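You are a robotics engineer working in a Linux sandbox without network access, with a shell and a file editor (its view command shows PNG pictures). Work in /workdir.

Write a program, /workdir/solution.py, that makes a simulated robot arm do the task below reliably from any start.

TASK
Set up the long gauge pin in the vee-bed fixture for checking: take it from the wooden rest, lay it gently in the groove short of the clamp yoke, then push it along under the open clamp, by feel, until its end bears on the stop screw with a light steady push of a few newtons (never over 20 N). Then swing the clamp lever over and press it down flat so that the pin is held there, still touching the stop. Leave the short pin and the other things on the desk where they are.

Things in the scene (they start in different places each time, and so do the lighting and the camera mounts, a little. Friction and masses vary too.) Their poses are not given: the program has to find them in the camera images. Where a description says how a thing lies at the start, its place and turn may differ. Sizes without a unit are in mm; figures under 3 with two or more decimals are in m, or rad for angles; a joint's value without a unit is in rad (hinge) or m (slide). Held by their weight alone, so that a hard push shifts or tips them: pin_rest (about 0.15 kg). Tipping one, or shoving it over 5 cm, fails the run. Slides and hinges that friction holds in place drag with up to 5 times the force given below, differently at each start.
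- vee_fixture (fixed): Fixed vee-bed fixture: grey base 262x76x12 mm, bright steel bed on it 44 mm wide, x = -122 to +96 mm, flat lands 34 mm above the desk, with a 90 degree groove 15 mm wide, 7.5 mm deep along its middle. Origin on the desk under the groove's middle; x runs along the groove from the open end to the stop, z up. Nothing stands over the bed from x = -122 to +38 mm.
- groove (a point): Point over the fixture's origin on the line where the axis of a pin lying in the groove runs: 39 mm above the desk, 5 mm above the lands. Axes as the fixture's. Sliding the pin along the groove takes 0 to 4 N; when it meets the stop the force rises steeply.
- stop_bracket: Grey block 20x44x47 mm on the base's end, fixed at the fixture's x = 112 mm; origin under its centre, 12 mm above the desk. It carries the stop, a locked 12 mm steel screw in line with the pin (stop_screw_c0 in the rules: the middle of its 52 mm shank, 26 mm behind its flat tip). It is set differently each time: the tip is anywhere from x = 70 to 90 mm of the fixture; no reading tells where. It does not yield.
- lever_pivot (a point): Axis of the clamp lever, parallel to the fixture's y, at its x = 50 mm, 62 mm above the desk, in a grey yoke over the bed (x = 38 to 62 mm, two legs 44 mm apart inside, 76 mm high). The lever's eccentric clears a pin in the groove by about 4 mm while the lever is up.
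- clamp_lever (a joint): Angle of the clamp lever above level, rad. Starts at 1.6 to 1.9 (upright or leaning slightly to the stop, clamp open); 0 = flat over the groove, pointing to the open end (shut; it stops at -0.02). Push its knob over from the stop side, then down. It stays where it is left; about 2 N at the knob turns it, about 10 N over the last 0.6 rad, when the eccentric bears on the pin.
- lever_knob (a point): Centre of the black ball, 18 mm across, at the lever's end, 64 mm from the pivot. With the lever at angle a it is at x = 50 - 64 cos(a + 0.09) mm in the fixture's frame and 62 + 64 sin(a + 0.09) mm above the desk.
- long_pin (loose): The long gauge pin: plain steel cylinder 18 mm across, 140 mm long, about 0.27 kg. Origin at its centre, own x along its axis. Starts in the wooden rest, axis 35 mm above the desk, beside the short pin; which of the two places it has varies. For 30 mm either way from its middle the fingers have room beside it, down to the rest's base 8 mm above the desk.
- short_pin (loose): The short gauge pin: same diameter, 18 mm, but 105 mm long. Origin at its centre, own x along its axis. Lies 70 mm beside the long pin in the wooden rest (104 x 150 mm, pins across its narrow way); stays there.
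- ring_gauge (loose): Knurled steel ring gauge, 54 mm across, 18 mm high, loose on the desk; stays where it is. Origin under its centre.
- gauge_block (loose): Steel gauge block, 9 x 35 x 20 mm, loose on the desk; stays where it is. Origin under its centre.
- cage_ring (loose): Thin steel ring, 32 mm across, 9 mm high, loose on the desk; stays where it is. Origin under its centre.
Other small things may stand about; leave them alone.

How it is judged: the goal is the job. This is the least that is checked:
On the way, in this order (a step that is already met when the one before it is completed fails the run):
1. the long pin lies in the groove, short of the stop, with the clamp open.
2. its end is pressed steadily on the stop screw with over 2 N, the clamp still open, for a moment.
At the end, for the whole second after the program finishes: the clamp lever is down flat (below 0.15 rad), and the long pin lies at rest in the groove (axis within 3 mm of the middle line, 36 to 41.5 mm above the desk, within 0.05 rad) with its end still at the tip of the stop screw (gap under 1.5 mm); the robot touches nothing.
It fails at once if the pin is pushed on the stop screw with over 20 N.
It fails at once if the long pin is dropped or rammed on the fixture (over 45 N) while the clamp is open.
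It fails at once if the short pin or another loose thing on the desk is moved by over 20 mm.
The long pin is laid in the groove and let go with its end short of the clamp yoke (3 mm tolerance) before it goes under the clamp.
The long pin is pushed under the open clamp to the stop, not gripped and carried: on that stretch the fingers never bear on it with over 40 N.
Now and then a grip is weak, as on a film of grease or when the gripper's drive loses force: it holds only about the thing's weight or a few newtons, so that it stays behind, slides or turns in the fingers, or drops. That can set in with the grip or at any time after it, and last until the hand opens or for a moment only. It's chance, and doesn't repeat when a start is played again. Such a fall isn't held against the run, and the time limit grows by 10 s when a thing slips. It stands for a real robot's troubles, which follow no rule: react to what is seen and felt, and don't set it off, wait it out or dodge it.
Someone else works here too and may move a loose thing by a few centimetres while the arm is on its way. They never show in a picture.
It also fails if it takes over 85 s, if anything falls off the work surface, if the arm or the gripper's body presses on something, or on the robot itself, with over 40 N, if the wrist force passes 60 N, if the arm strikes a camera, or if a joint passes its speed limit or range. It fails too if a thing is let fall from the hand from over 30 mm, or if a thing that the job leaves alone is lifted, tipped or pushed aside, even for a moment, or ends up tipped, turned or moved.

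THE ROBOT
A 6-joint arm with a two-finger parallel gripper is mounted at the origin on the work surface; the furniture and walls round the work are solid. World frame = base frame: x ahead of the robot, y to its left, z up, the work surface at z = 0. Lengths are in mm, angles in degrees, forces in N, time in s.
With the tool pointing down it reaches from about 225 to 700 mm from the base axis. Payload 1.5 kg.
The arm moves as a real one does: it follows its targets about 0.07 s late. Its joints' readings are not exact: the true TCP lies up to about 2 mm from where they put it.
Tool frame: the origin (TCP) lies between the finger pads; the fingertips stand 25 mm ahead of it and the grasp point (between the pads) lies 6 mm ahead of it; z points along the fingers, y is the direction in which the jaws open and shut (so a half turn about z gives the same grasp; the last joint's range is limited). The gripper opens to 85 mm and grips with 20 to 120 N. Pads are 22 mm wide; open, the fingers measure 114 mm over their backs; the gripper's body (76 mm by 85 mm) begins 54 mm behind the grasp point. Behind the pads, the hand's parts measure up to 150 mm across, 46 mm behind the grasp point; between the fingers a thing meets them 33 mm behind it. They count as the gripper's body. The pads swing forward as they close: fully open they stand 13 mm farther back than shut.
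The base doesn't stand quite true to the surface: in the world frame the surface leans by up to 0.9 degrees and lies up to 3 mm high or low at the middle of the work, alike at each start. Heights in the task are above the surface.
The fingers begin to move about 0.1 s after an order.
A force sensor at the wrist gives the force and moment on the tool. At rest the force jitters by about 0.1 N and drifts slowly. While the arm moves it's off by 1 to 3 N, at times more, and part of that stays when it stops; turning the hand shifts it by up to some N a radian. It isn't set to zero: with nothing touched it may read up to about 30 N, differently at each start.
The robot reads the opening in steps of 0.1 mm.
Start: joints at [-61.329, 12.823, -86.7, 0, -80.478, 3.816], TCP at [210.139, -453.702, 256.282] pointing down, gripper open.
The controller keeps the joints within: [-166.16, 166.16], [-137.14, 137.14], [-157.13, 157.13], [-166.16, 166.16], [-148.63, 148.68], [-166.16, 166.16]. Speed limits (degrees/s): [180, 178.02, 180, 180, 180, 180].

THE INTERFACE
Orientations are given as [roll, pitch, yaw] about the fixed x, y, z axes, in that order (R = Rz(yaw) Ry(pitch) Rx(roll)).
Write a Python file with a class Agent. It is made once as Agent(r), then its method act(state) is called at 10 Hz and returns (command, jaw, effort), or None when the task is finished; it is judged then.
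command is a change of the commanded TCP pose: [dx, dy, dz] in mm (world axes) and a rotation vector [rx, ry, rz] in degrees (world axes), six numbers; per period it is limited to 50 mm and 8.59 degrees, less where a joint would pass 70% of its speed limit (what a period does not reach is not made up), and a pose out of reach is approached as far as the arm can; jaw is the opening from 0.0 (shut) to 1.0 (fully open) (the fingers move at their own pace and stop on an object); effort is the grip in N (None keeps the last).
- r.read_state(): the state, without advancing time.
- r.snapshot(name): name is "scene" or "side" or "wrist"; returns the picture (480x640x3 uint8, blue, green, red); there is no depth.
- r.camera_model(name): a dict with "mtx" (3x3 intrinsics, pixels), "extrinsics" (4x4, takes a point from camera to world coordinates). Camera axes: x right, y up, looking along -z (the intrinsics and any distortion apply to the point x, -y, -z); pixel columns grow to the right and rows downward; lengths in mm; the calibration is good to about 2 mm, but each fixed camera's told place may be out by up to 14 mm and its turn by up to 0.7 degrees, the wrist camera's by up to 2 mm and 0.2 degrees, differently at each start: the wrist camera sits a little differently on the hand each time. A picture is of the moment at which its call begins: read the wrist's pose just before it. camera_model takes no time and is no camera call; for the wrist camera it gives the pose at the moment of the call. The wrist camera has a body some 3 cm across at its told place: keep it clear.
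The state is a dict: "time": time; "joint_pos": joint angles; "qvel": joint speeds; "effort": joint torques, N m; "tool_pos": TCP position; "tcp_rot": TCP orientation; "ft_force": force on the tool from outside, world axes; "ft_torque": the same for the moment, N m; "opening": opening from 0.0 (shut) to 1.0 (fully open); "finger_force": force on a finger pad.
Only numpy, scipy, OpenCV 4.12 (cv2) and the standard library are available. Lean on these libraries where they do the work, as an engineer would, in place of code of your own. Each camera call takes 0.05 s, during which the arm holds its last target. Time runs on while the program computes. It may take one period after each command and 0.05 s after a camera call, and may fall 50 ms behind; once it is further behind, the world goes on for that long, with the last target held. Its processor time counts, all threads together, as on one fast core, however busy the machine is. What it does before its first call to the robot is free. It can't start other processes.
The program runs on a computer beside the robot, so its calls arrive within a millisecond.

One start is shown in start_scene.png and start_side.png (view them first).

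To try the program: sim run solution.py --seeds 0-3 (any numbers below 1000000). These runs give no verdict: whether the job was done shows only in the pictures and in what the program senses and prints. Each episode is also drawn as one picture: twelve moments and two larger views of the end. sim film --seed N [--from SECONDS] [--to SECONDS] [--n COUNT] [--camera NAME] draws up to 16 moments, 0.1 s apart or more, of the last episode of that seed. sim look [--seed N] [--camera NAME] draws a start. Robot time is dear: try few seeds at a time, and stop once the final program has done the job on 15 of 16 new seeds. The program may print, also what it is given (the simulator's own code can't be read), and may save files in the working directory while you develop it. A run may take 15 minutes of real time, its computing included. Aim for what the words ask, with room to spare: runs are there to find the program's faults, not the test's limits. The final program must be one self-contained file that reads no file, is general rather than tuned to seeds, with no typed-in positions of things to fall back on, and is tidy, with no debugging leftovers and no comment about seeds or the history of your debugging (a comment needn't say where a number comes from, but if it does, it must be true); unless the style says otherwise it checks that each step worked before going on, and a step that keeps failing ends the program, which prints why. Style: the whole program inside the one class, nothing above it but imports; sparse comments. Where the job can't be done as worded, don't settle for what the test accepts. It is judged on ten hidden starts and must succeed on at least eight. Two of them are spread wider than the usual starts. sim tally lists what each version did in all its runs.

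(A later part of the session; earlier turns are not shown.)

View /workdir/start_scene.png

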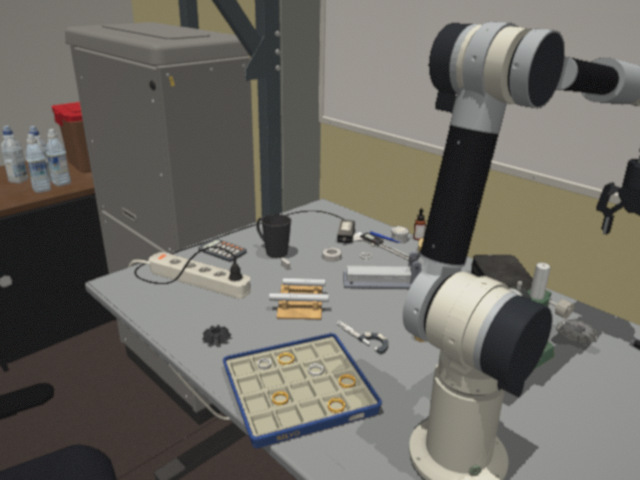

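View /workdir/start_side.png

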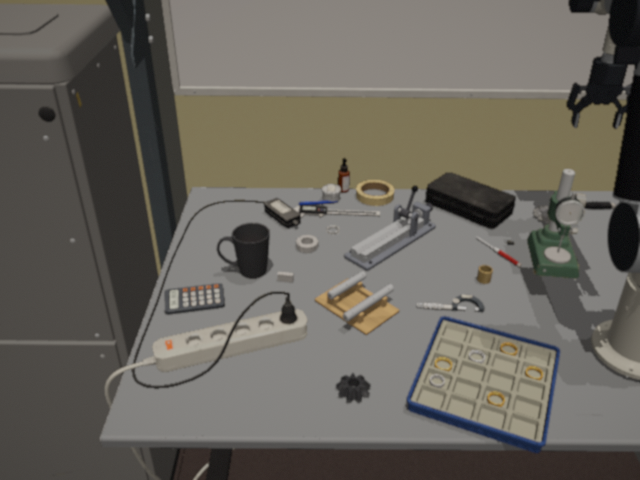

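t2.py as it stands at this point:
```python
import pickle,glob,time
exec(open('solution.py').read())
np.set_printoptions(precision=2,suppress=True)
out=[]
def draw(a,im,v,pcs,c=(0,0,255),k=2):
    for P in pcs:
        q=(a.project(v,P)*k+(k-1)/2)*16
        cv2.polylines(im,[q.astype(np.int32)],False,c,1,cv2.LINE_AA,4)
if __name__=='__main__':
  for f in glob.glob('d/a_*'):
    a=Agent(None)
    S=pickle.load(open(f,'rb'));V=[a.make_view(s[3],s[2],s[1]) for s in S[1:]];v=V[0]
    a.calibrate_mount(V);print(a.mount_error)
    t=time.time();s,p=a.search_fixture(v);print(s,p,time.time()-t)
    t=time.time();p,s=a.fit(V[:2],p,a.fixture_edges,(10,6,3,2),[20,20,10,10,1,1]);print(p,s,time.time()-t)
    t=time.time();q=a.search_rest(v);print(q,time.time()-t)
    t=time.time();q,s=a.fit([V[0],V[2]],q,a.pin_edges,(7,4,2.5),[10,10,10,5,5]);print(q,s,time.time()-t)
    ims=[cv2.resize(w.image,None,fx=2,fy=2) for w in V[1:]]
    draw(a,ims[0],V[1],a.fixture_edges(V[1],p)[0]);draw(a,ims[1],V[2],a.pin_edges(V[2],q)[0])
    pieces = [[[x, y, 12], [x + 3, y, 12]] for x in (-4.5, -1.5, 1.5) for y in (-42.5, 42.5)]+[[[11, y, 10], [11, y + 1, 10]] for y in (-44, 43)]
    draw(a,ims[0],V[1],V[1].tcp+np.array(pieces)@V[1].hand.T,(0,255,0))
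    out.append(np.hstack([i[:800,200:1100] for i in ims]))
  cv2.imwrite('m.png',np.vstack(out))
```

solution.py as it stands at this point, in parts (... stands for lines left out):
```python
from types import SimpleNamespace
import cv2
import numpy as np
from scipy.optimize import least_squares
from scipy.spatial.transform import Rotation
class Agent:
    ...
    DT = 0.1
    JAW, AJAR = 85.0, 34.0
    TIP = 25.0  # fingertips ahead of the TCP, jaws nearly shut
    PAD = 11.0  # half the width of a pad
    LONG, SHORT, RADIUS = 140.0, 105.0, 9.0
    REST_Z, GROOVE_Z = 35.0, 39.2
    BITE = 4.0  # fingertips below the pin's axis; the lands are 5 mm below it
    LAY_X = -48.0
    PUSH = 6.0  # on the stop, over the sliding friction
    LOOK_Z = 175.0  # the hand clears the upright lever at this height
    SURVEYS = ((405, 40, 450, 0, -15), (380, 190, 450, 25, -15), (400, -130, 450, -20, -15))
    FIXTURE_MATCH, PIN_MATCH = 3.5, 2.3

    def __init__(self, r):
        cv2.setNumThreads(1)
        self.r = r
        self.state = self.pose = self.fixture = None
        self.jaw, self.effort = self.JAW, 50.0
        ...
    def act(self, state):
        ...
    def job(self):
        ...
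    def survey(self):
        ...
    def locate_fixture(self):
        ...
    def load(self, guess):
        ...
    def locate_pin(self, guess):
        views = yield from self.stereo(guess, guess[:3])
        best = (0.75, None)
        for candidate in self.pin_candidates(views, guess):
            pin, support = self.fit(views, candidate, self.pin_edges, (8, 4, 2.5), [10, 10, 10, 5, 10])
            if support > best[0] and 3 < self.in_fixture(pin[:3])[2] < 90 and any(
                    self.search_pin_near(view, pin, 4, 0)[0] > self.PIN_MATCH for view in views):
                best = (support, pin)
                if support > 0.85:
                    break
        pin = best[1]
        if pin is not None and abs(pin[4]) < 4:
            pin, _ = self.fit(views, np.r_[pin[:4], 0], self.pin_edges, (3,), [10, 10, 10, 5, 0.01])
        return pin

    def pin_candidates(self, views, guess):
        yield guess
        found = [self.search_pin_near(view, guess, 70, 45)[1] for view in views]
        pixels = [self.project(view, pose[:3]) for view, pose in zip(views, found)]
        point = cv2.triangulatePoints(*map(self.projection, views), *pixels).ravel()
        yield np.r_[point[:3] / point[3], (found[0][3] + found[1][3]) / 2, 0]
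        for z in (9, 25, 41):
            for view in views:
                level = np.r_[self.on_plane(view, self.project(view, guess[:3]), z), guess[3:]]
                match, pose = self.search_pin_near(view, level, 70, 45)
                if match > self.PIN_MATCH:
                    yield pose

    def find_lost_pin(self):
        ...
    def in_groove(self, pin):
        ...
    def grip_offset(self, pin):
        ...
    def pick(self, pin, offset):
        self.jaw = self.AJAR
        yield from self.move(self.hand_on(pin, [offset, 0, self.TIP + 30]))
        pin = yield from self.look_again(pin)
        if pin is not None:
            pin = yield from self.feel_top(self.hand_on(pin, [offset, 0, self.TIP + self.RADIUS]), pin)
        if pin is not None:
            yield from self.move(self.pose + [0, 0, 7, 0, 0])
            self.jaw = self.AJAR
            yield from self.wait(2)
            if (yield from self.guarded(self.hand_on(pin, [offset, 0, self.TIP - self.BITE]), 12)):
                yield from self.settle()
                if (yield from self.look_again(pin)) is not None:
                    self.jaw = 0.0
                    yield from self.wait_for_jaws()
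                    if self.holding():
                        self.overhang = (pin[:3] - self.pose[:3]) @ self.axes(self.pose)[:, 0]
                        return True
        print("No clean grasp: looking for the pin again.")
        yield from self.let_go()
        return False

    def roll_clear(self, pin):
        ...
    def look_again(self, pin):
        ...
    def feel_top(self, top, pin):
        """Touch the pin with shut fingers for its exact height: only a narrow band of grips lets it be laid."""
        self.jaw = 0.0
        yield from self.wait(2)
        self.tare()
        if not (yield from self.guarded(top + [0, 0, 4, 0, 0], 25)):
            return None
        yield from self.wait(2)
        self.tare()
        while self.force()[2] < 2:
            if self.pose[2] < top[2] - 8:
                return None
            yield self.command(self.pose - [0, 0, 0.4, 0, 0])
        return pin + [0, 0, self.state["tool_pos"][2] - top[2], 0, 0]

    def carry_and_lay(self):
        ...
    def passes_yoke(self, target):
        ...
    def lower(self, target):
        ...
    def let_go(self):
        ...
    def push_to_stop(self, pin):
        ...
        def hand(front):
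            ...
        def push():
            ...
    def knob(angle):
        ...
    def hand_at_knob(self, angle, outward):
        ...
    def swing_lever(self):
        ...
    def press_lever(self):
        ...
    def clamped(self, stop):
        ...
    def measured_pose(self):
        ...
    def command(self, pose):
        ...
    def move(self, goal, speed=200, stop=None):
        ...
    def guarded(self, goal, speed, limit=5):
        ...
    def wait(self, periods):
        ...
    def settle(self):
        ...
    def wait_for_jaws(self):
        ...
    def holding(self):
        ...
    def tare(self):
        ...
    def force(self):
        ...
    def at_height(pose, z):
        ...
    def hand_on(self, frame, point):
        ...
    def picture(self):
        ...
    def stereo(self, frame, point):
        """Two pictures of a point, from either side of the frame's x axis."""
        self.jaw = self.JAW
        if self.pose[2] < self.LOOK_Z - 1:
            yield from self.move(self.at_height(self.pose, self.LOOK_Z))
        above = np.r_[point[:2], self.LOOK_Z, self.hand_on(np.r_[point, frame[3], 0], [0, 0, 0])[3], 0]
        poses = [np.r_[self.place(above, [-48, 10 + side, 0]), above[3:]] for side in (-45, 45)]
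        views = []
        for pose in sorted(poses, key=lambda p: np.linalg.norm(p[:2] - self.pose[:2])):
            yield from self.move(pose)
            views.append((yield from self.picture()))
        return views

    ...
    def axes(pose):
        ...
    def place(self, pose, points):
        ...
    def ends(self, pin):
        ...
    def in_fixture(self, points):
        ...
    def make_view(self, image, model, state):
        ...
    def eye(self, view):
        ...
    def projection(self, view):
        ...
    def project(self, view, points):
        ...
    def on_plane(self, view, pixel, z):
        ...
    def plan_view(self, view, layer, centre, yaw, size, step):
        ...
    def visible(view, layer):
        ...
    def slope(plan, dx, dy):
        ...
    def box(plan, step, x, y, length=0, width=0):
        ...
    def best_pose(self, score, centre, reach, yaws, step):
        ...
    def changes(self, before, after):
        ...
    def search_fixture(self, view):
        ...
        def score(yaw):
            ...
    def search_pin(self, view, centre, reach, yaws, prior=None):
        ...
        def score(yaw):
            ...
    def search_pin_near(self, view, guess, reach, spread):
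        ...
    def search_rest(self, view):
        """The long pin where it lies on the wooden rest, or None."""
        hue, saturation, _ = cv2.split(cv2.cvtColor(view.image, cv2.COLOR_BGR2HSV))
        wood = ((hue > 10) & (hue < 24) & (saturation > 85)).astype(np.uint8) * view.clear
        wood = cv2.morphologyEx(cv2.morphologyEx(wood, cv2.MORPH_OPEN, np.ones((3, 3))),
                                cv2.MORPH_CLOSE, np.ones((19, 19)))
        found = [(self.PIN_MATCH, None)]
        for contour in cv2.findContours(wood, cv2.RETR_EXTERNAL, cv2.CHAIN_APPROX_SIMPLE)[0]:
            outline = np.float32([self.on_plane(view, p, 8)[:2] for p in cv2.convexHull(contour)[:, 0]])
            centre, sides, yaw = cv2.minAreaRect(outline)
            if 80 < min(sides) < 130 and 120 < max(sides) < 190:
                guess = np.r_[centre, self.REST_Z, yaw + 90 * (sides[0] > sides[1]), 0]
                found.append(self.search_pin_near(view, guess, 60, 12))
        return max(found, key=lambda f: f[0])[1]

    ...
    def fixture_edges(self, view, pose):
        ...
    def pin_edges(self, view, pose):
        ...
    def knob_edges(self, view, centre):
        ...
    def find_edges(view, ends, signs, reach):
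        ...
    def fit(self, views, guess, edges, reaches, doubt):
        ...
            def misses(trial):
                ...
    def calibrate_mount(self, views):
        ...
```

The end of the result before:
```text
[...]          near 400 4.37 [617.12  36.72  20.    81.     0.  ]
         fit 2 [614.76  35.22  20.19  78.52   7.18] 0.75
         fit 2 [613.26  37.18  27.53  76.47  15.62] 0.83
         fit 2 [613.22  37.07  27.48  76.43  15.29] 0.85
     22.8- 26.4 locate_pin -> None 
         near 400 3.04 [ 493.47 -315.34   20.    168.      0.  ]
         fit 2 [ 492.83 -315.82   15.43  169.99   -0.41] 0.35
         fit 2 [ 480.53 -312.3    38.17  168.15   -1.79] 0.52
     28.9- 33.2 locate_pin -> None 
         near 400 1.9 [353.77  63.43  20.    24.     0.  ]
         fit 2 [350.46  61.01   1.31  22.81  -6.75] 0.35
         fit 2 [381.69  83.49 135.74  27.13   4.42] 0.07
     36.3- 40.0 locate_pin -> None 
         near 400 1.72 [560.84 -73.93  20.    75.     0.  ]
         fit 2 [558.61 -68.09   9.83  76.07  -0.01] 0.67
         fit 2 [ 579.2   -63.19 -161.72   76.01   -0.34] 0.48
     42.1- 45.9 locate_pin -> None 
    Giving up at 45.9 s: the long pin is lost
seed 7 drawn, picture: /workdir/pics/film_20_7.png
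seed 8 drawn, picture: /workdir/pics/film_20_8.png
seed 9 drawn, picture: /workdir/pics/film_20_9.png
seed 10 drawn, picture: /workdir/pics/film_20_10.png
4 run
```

```bash
cd /workdir; for t in 7026 9656 8767 8434; do cp d/r_$t.pkl d/r_f$t.pkl; done; python3 -c "
import cv2,numpy as np,pickle
I=[]
for t,k in (('7026',(7,10,11)),('9656',(7,8,9)),('8767',(10,11,12)),('8434',(7,10,11))):
    D=pickle.load(open(f'd/r_f{t}.pkl','rb'));I.append(np.hstack([D['shots'][j][0][:400] for j in k]))
cv2.imwrite('m.png',np.vstack(I))"
```

View /workdir/m.png

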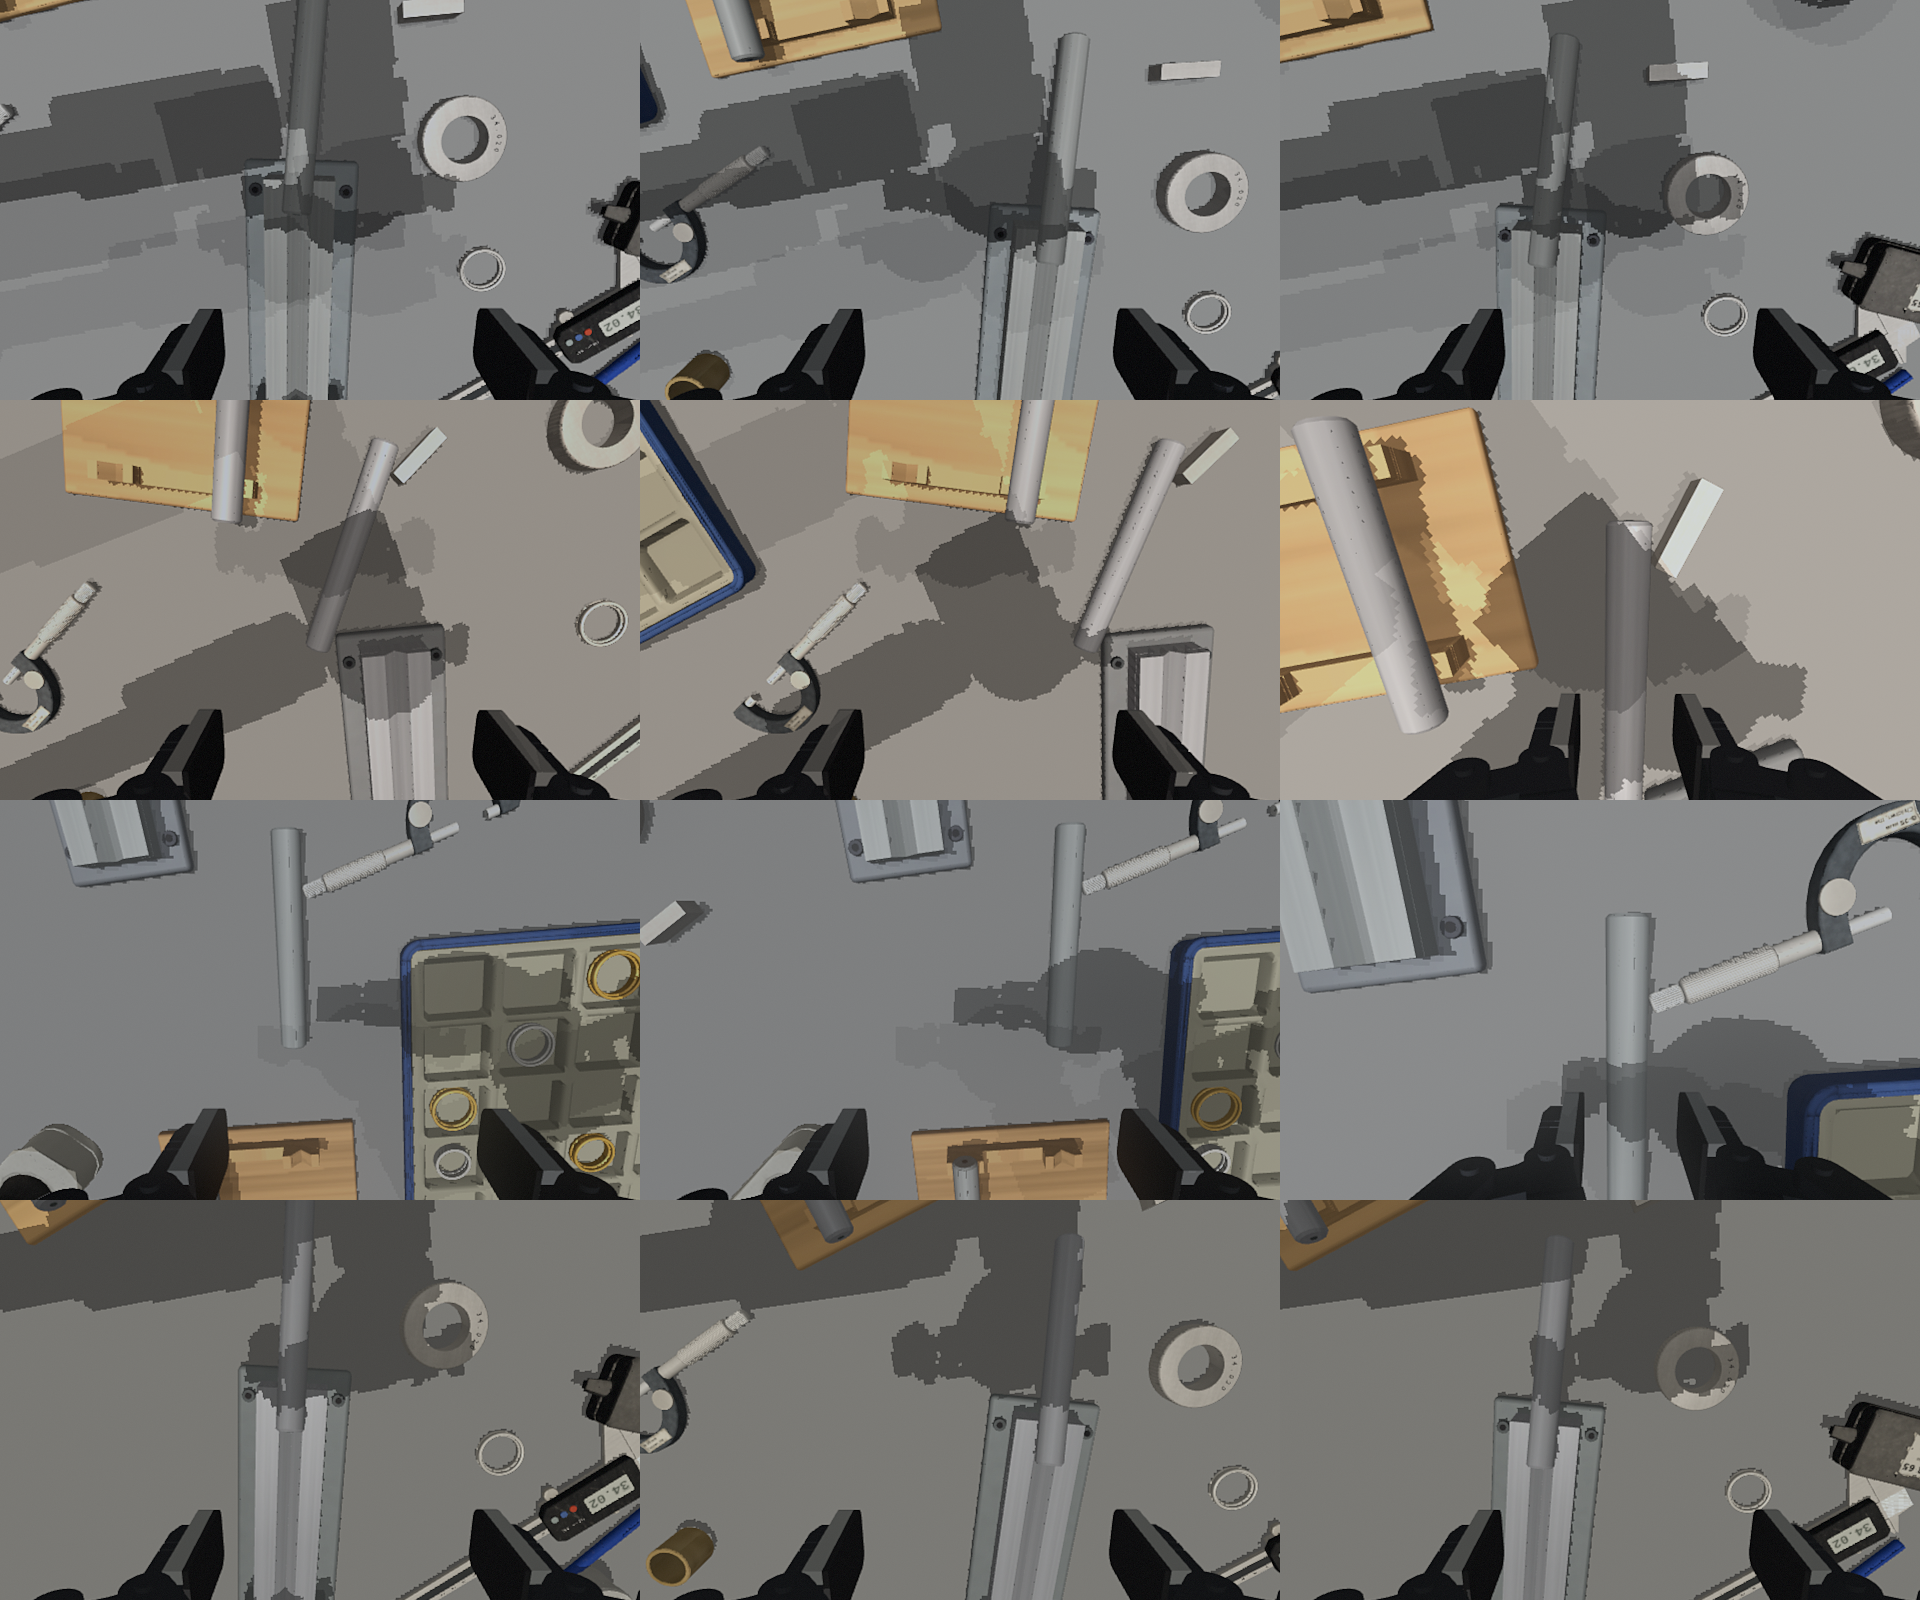

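```bash
cd /workdir; cat > t9.py <<'E'
from t2 import *
for f in sorted(glob.glob('d/r_[0-9]*')):
    D=pickle.load(open(f,'rb'));a=Agent(None);V=[a.make_view(*s) for s in D['shots'][:5]];a.mount_error=D['mount'];a.fixture=D['fixture']
    g=a.search_rest(V[0]);p,s=a.fit(V[3:5],a.search_pin_near(V[3],g,30,3)[1],a.pin_edges,(8,4,2.5),[10,10,10,5,10])
    print(f,round(s,2),[round(a.search_pin_near(v,p,4,0)[0],2) for v in V[3:5]])
    for y in (-70,70):
      for x in (-17,0,17):
        q,s=a.fit(V[3:5],np.r_[a.place(p,[x,y,0]),p[3:]],a.pin_edges,(8,4,2.5),[10,10,10,5,10])
        if s>.65:print('   short',x,y,round(s,2),[round(a.search_pin_near(v,q,4,0)[0],2) for v in V[3:5]])
D=pickle.load(open('d/r_f8434.pkl','rb'));V=[a.make_view(*s) for s in D['shots']];a.mount_error=D['mount']
print([a.search_pin_near(v,np.array([613.22,37.07,27.48,76.43,15.29]),4,0) for v in V[10:12]])
E
python3 t9.py
```

```text
d/r_6980.pkl 0.88 [3.2, 3.19]
   short 0 -70 0.71 [0.29, -0.23]
   short 17 -70 0.73 [1.16, 0.97]
d/r_7026.pkl 0.96 [2.59, 3.62]
   short 0 70 0.71 [-0.09, -0.61]
   short 17 70 0.73 [0.44, 1.05]
d/r_8434.pkl 0.96 [2.89, 2.92]
   short -17 70 0.78 [1.03, 0.63]
   short 0 70 0.67 [-0.01, -0.19]
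   short 17 70 0.82 [0.83, 0.81]
d/r_8767.pkl 0.93 [2.59, 3.28]
   short -17 -70 0.78 [0.79, 0.51]
   short 17 -70 0.71 [1.2, 0.81]
d/r_9469.pkl 0.96 [3.91, 3.87]
   short 0 -70 0.75 [0.67, -0.24]
   short 17 -70 0.73 [1.01, 0.92]
d/r_9656.pkl 0.94 [3.84, 3.41]
   short -17 -70 0.83 [1.46, 1.01]
   short 0 -70 0.67 [-0.01, -0.07]
   short 17 -70 0.82 [1.04, 0.75]
[(1.4615637063980103, array([612.64,  33.97,  27.48,  79.43,   0.  ])), (2.161776304244995, array([611.07,  34.56,  27.48,  74.43,   0.  ]))]
```

```bash
cd /workdir; python3 - <<'E'
s=open('solution.py').read()
def sub(a,b,new):
    global s
    i=s.index(a); j=s.index(b,i); s=s[:i]+new+s[j:]
def rep(a,b):
    global s
    assert a in s,a
    s=s.replace(a,b)
rep("PIN_MATCH = 3.5, 2.3","PIN_MATCH = 3.5, 1.8")
rep("found = [(self.PIN_MATCH, None)]","found = [(self.PIN_MATCH + 0.5, None)]")
rep("if support > best[0] and 3 < self","if support > best[0] and 0 < self")
sub("        pin = best[1]\n","    def pin_candidates",'''        pin = best[1]
        if pin is None:
            return None
        # Stereo judges a small slope poorly, so one is taken as level; a pin this low lies on the desk.
        above_desk = self.in_fixture(pin[:3])[2] - self.RADIUS
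        if above_desk < 4:
            level = np.r_[pin[:2], pin[2] - above_desk, pin[3], 0]
            return self.fit(views, level, self.pin_edges, (4, 3), [10, 10, 0.05, 5, 0.01])[0]
        if abs(pin[4]) < 4:
            return self.fit(views, np.r_[pin[:4], 0], self.pin_edges, (3,), [10, 10, 10, 5, 0.01])[0]
        return pin

''')
sub("        found = [self.search_pin_near(view, guess, 70, 45)[1]","        for z in (9, 25, 41)",'''        pixels = [self.project(view, self.ends(self.search_pin_near(view, guess, 70, 45)[1])).T for view in views]
        points = cv2.triangulatePoints(*map(self.projection, views), *pixels)
        tail, head = (points[:3] / points[3]).T
        x, y, z = head - tail
        yield np.r_[(tail + head) / 2, np.degrees([np.arctan2(y, x), np.arctan2(-z, np.hypot(x, y))])]
''')
rep("[-48, 10 + side, 0]","[-32, 10 + side, 0]")
rep("self.guarded(top + [0, 0, 4, 0, 0], 25)","self.guarded(top + [0, 0, 4, 0, 0], 20)")
open('solution.py','w').write(s)
E
cat > x5.py <<'E'
class Agent(Agent):
    first=True
    def carry_and_lay(s):
        if not s.first: return (yield from super().carry_and_lay())
        s.first=False
        mode=MODES[s.tag]
        yield from s.move(s.pose+[0,0,5,0,0],10); yield from s.move(s.pose+[0,0,22,0,0],50)
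        if mode[0]=='fix': yield from s.move(s.hand_on(s.fixture,[mode[1],mode[2],80]),150)
        else: yield from s.move(np.r_[s.place(s.pose,[mode[1],mode[2],0]),s.pose[3]+mode[3],0],100)
        g=np.r_[s.pose[:2],40,s.pose[3],0]
        yield from s.let_go()
        return g
    def push_to_stop(s,pin):
        raise RuntimeError('loaded')
        yield
E
(cat solution.py x2.py x5.py; echo "MODES={7026:('fix',-70,-28),9656:('rest',-25,15,5),8767:('fix',-75,-48),8434:('rest',-50,-25,-8)}") > dev.py; sim run dev.py --seeds 7-10 | grep -v "look_again"
```

```text
seed 7: stopped at 85.00 s: out of time (85.0 s, 6.08 s of it while the program computed)
  peaks (forces smoothed over 0.04 s; joint_speed as a share of its limit): {'wrist_N': 12.75, 'joint_speed': 0.56}
  printed:
    tag 7026
      0.0-  2.6 survey -> [501.29 194.04  35.    93.24   0.  ] [-270.86 -131.91   35.  ]
      2.6-  5.7 locate_fixture -> None 
         fit 2 [500.89 188.68  32.87  92.98  -0.38] 0.92
         fit 2 [500.89 188.73  32.74  92.95  -0.  ] 0.92
      5.7-  8.3 locate_pin -> [500.89 188.73  32.74  92.95  -0.  ] [-273.71 -128.14   32.75]
         fit 1 [501.04 188.35  32.74  92.94   0.  ] 1.0
      9.3- 11.7 feel_top -> [501.04 188.35  33.44  92.94   0.  ] [-273.37 -127.9    33.45]
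         fit 1 [501.05 188.03  33.44  92.9    0.  ] 1.0
      8.3- 15.2 pick -> True 
         fit 2 [558.65 -40.25  20.44  79.1   -0.54] 0.75
         fit 2 [557.95 -66.58  54.4   78.51   1.73] 0.77
         fit 2 [551.   -69.6    6.08  78.91   0.44] 0.65
         fit 2 [549.71 -61.77  18.84  78.93   1.57] 0.75
         fit 2 [550.88 -54.08  38.13  80.33  -4.74] 0.44
     18.8- 20.9 locate_pin -> None 
         near 400 5.36 [369.97  -0.26  20.    69.     0.  ]
         fit 2 [370.59  -3.01   3.81  70.05   0.95] 0.73
         fit 2 [370.76  -3.75   2.54  70.48   0.95] 0.85
         fit 2 [370.78  -3.49   7.69  70.19  -0.  ] 0.6
     23.5- 27.1 locate_pin -> [370.78  -3.49   7.69  70.19  -0.  ] [ -60.15 -219.4     8.98]
     20.9- 27.1 find_lost_pin -> [370.78  -3.49   7.69  70.19  -0.  ] [ -60.15 -219.4     8.98]
         fit 1 [370.58  -3.11   7.69  70.06  -0.  ] 0.95
     28.4- 30.8 feel_top -> [370.58  -3.11   8.45  70.06  -0.  ] [ -60.49 -219.66    9.74]
    No clean grasp: looking for the pin again.
     27.1- 34.0 pick -> False 
         fit 2 [370.49  -3.74   3.37  69.93  -2.02] 0.75
         fit 2 [370.51  -3.72   3.47  70.02  -1.65] 0.73
         fit 2 [370.36  -3.67   2.56  69.94  -0.81] 0.73
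         fit 2 [370.82  -3.51   4.63  70.21  -1.28] 0.81
         fit 2 [370.99  -3.44   4.97  69.99  -0.95] 0.73
         fit 2 [370.37  -3.78   6.87  69.84   1.23] 0.69
         fit 2 [371.61  -6.64  33.28  69.57  -1.1 ] 0.52
         fit 2 [363.49  -3.96  33.19  68.78   5.97] 0.65
         fit 2 [370.57  -3.43   7.69  70.11  -0.  ] 0.56
     34.0- 36.1 locate_pin -> [370.57  -3.43   7.69  70.11  -0.  ] [ -60.17 -219.62    8.98]
         fit 1 [370.36  -3.14   7.69  69.85  -0.  ] 0.95
     38.3- 40.6 feel_top -> [370.36  -3.14   8.45  69.85  -0.  ] [ -60.41 -219.88    9.74]
    No clean grasp: looking for the pin again.
     36.1- 43.7 pick -> False 
         fit 2 [370.53  -3.46   4.86  70.23  -1.65] 0.88
         fit 2 [370.54  -3.58   7.68  70.39  -0.  ] 0.67
     43.7- 45.9 locate_pin -> [370.54  -3.58   7.68  70.39  -0.  ] [ -60.02 -219.62    8.97]
         fit 1 [370.29  -3.17   7.68  69.92  -0.  ] 0.91
     46.9- 49.3 feel_top -> [370.29  -3.17   8.47  69.92  -0.  ] [ -60.37 -219.93    9.76]
    No clean grasp: looking for the pin again.
     45.9- 52.5 pick -> False 
         fit 2 [370.85  -3.45   5.    70.24  -1.27] 0.79
         fit 2 [370.86  -3.38   4.82  70.24  -1.12] 0.83
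         fit 2 [370.42  -3.51   3.16  69.67  -0.8 ] 0.83
         fit 2 [370.84  -3.49   5.    70.26  -1.07] 0.77
         fit 2 [370.86  -3.4    5.11  70.28  -0.98] 0.75
         fit 2 [370.8   -3.3    5.23  70.11  -0.79] 0.75
         fit 2 [371.27  -7.04  31.4   70.04   0.89] 0.67
         fit 2 [363.54  -3.49  32.67  68.67   6.  ] 0.65
         fit 2 [370.62  -3.43   7.68  70.42  -0.  ] 0.69
     52.5- 54.6 locate_pin -> [370.62  -3.43   7.68  70.42  -0.  ] [ -60.18 -219.57    8.97]
         fit 1 [370.32  -3.11   7.68  69.9   -0.  ] 0.86
     56.8- 59.1 feel_top -> [370.32  -3.11   8.47  69.9   -0.  ] [ -60.44 -219.92    9.76]
    No clean grasp: looking for the pin again.
     54.6- 62.2 pick -> False 
         fit 2 [370.55  -3.77   3.96  69.88  -1.42] 0.83
         fit 2 [370.26  -3.82   2.93  69.59  -0.92] 0.88
         fit 2 [370.44  -3.58   7.68  69.9   -0.  ] 0.67
     62.2- 64.3 locate_pin -> [370.44  -3.58   7.68  69.9   -0.  ] [ -60.   -219.72    8.97]
         fit 1 [370.36  -3.03   7.68  69.94  -0.  ] 0.95
     65.6- 68.0 feel_top -> [370.36  -3.03   8.45  69.94  -0.  ] [ -60.52 -219.89    9.74]
    No clean grasp: looking for the pin again.
     64.3- 71.1 pick -> False 
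         fit 2 [370.68  -3.37   5.17  70.24  -1.56] 0.79
         fit 2 [370.47  -3.61   4.46  70.07  -2.14] 0.77
         fit 2 [370.3   -3.73   3.34  69.95  -1.98] 0.77
         fit 2 [370.66  -3.39   5.23  70.22  -1.31] 0.77
         fit 2 [370.88  -3.44   6.    70.38  -1.69] 0.79
         fit 2 [370.51  -3.38   6.29  70.13  -1.02] 0.67
         fit 2 [371.43  -6.24  31.67  69.87   2.04] 0.71
         fit 2 [363.53  -3.64  32.71  68.44   6.54] 0.67
         fit 2 [370.53  -3.34   7.68  70.08  -0.  ] 0.65
     71.1- 73.2 locate_pin -> [370.53  -3.34   7.68  70.08  -0.  ] [ -60.25 -219.67    8.97]
         fit 1 [370.36  -3.07   7.69  69.91  -0.  ] 0.91
     75.5- 77.8 feel_top -> [370.36  -3.07   8.45  69.91  -0.  ] [ -60.48 -219.88    9.74]
    No clean grasp: looking for the pin again.
     73.2- 80.9 pick -> False 
         fit 2 [370.61  -3.67   5.14  70.25  -1.5 ] 0.85
         fit 2 [370.7   -3.44   7.69  70.4   -0.  ] 0.67
     80.9- 83.1 locate_pin -> [370.7   -3.44   7.69  70.4   -0.  ] [ -60.19 -219.49    8.97]
         fit 1 [370.32  -3.19   7.69  69.87  -0.  ] 0.91
seed 8: ran (46.22 s, 2.82 s of it while the program computed)
  peaks (forces smoothed over 0.04 s; joint_speed as a share of its limit): {'wrist_N': 13.75, 'joint_speed': 0.48}
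  printed:
    tag 9656
      0.0-  2.6 survey -> [489.1  177.33  35.    62.62   0.  ] [-285.63 -154.35   35.  ]
      2.6-  6.0 locate_fixture -> None 
         fit 2 [487.79 171.61  32.49  62.68  -0.47] 0.88
         fit 2 [487.83 171.73  32.47  62.63  -0.  ] 0.88
      6.0-  8.8 locate_pin -> [487.83 171.73  32.47  62.63  -0.  ] [-280.52 -153.97   32.83]
         fit 1 [487.97 171.44  32.47  62.51   0.  ] 1.0
      9.8- 12.1 feel_top -> [487.97 171.44  33.53  62.51   0.  ] [-280.28 -153.75   33.89]
         fit 1 [487.89 171.03  33.53  62.47   0.  ] 1.0
      8.8- 15.5 pick -> True 
         fit 2 [464.23 159.78  40.4   67.56  -1.58] 0.19
         fit 2 [434.22 168.81 145.35  30.63 -10.92] 0.29
     18.0- 20.1 locate_pin -> None 
         near 400 5.64 [379.59 197.7   20.    72.     0.  ]
         fit 2 [378.42 196.05  10.78  71.41 -10.  ] 0.83
         fit 2 [378.51 198.65   5.26  72.53  -0.44] 0.98
         fit 2 [378.56 198.73   6.8   72.68   0.  ] 0.85
     22.4- 26.1 locate_pin -> [378.56 198.73   6.8   72.68   0.  ] [-279.02 -266.92    8.97]
     20.1- 26.1 find_lost_pin -> [378.56 198.73   6.8   72.68   0.  ] [-279.02 -266.92    8.97]
         fit 1 [378.46 197.53   6.8   72.48  -0.  ] 0.95
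     27.4- 30.1 feel_top -> [378.46 197.53   6.54  72.48  -0.  ] [-277.84 -266.72    8.71]
         fit 1 [378.32 196.64   6.54  72.51  -0.  ] 0.94
     26.1- 34.1 pick -> True 
     40.0- 41.8 lower -> None 
            maxF 1.1
     34.1- 42.6 carry_and_lay -> [577.7  -92.06  40.77  75.39   0.  ] [-47.96  -0.34  39.12]
         fit 2 [578.38 -91.59  40.    75.45  -1.12] 0.92
         fit 2 [578.36 -91.64  40.27  75.37  -0.  ] 0.88
     42.6- 44.8 locate_pin -> [578.36 -91.64  40.27  75.37  -0.  ] [-48.53   0.19  38.6 ]
    Giving up at 44.8 s: loaded
seed 9: ran (46.56 s, 1.86 s of it while the program computed)
  peaks (forces smoothed over 0.04 s; joint_speed as a share of its limit): {'wrist_N': 8.77, 'joint_speed': 0.48}
  printed:
    tag 8767
      0.0-  2.6 survey -> [410.14 315.3   35.    95.16   0.  ] [-381.07  -73.35   35.  ]
      2.6-  5.7 locate_fixture -> None 
         fit 2 [405.98 314.92  31.11  95.87   0.53] 0.79
         fit 2 [406.72 307.11  30.93  96.08   1.59] 0.98
         fit 2 [406.73 306.81  30.68  95.88   0.  ] 0.9
      5.7-  8.7 locate_pin -> [406.73 306.81  30.68  95.88   0.  ] [-373.53  -79.19   32.26]
         fit 1 [407.96 306.24  30.68  95.83   0.  ] 1.0
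      9.9- 12.3 feel_top -> [407.96 306.24  31.8   95.83   0.  ] [-372.76  -78.06   33.37]
         fit 1 [408.24 306.43  31.79  95.68   0.  ] 1.0
      8.7- 15.7 pick -> True 
         fit 2 [483.98  17.26  39.78 -80.6   -0.01] 0.17
         fit 2 [509.67   8.21 -53.97 -80.63   0.34] 0.77
         fit 2 [507.73  -7.53   2.55 -81.18   1.78] 0.6
         fit 2 [503.27  -1.47  16.45 -82.4   10.85] 0.54
         fit 2 [505.67 -11.22  44.71 -78.9    7.91] 0.55
     19.8- 21.9 locate_pin -> None 
         fit 2 [404.79 312.6   31.4   95.98   0.45] 0.79
         fit 2 [405.31 306.8   30.88  96.16   1.72] 0.98
         fit 2 [405.36 306.6   30.85  95.96   0.  ] 0.83
     24.5- 27.8 locate_pin -> [405.36 306.6   30.85  95.96   0.  ] [-373.54  -80.57   32.45]
     21.9- 27.8 find_lost_pin -> [405.36 306.6   30.85  95.96   0.  ] [-373.54  -80.57   32.45]
         fit 1 [406.48 306.31  30.85  95.81  -0.  ] 1.0
     29.0- 31.3 feel_top -> [406.48 306.31  31.84  95.81  -0.  ] [-373.07  -79.5    33.43]
         fit 1 [406.8  306.02  31.84  95.88  -0.  ] 1.0
     27.8- 35.4 pick -> True 
     40.3- 42.2 lower -> None 
            maxF 2.7
     35.4- 43.1 carry_and_lay -> [537.99  -1.28  40.13 -80.61   0.  ] [-48.11   0.09  39.44]
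         fit 2 [537.55   0.3   38.75 -80.4   -1.97] 0.96
         fit 2 [537.58   0.34  38.94 -80.62  -0.  ] 0.85
     43.1- 45.2 locate_pin -> [537.58   0.34  38.94 -80.62  -0.  ] [-49.78  -0.06  38.26]
    Giving up at 45.2 s: loaded
seed 10: ran (37.7 s, 0.45 s of it while the program computed)
  peaks (forces smoothed over 0.04 s; joint_speed as a share of its limit): {'wrist_N': 7.95, 'joint_speed': 0.47}
  printed:
    tag 8434
      0.0-  2.6 survey -> [548.12 196.26  35.   106.52   0.  ] [-301.25 -102.01   35.  ]
      2.6-  5.8 locate_fixture -> None 
         fit 2 [546.02 190.96  33.27 106.28  -0.18] 0.96
         fit 2 [546.   190.98  33.3  106.28  -0.  ] 0.96
      5.8-  8.6 locate_pin -> [546.   190.98  33.3  106.28  -0.  ] [-298.06 -103.6    30.82]
         fit 1 [546.52 189.27  33.3  106.27   0.  ] 1.0
      9.4- 11.9 feel_top -> [546.52 189.27  33.68 106.27   0.  ] [-296.53 -102.67   31.2 ]
         fit 1 [546.79 189.01  33.67 106.14   0.  ] 1.0
      8.6- 15.3 pick -> True 
         fit 2 [587.68 139.44  15.59  98.45  -5.73] 0.92
     17.9- 20.1 locate_pin -> [587.68 139.44  15.59  98.45  -5.73] [-257.93  -50.85   13.07]
         fit 1 [588.28 137.72  15.59  98.34  -5.73] 1.0
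     21.1- 23.8 feel_top -> [588.28 137.72  15.34  98.34  -5.73] [-256.4   -49.86   12.82]
         fit 1 [587.85 137.42  15.33  98.44  -5.73] 1.0
     20.1- 27.1 pick -> True 
     31.8- 33.3 lower -> None 
            maxF 2.1
     27.1- 34.2 carry_and_lay -> [586.32 -76.77  40.42  76.11   0.  ] [-47.87  -0.12  38.91]
         fit 2 [587.16 -74.36  40.87  76.06  -0.74] 0.96
         fit 2 [587.19 -74.31  40.64  76.    -0.  ] 0.96
     34.2- 36.4 locate_pin -> [587.19 -74.31  40.64  76.    -0.  ] [-50.47   0.13  39.11]
    Giving up at 36.4 s: loaded
seed 7 drawn, picture: /workdir/pics/film_24_7.png
seed 8 drawn, picture: /workdir/pics/film_24_8.png
seed 9 drawn, picture: /workdir/pics/film_24_9.png
seed 10 drawn, picture: /workdir/pics/film_24_10.png
4 run
```

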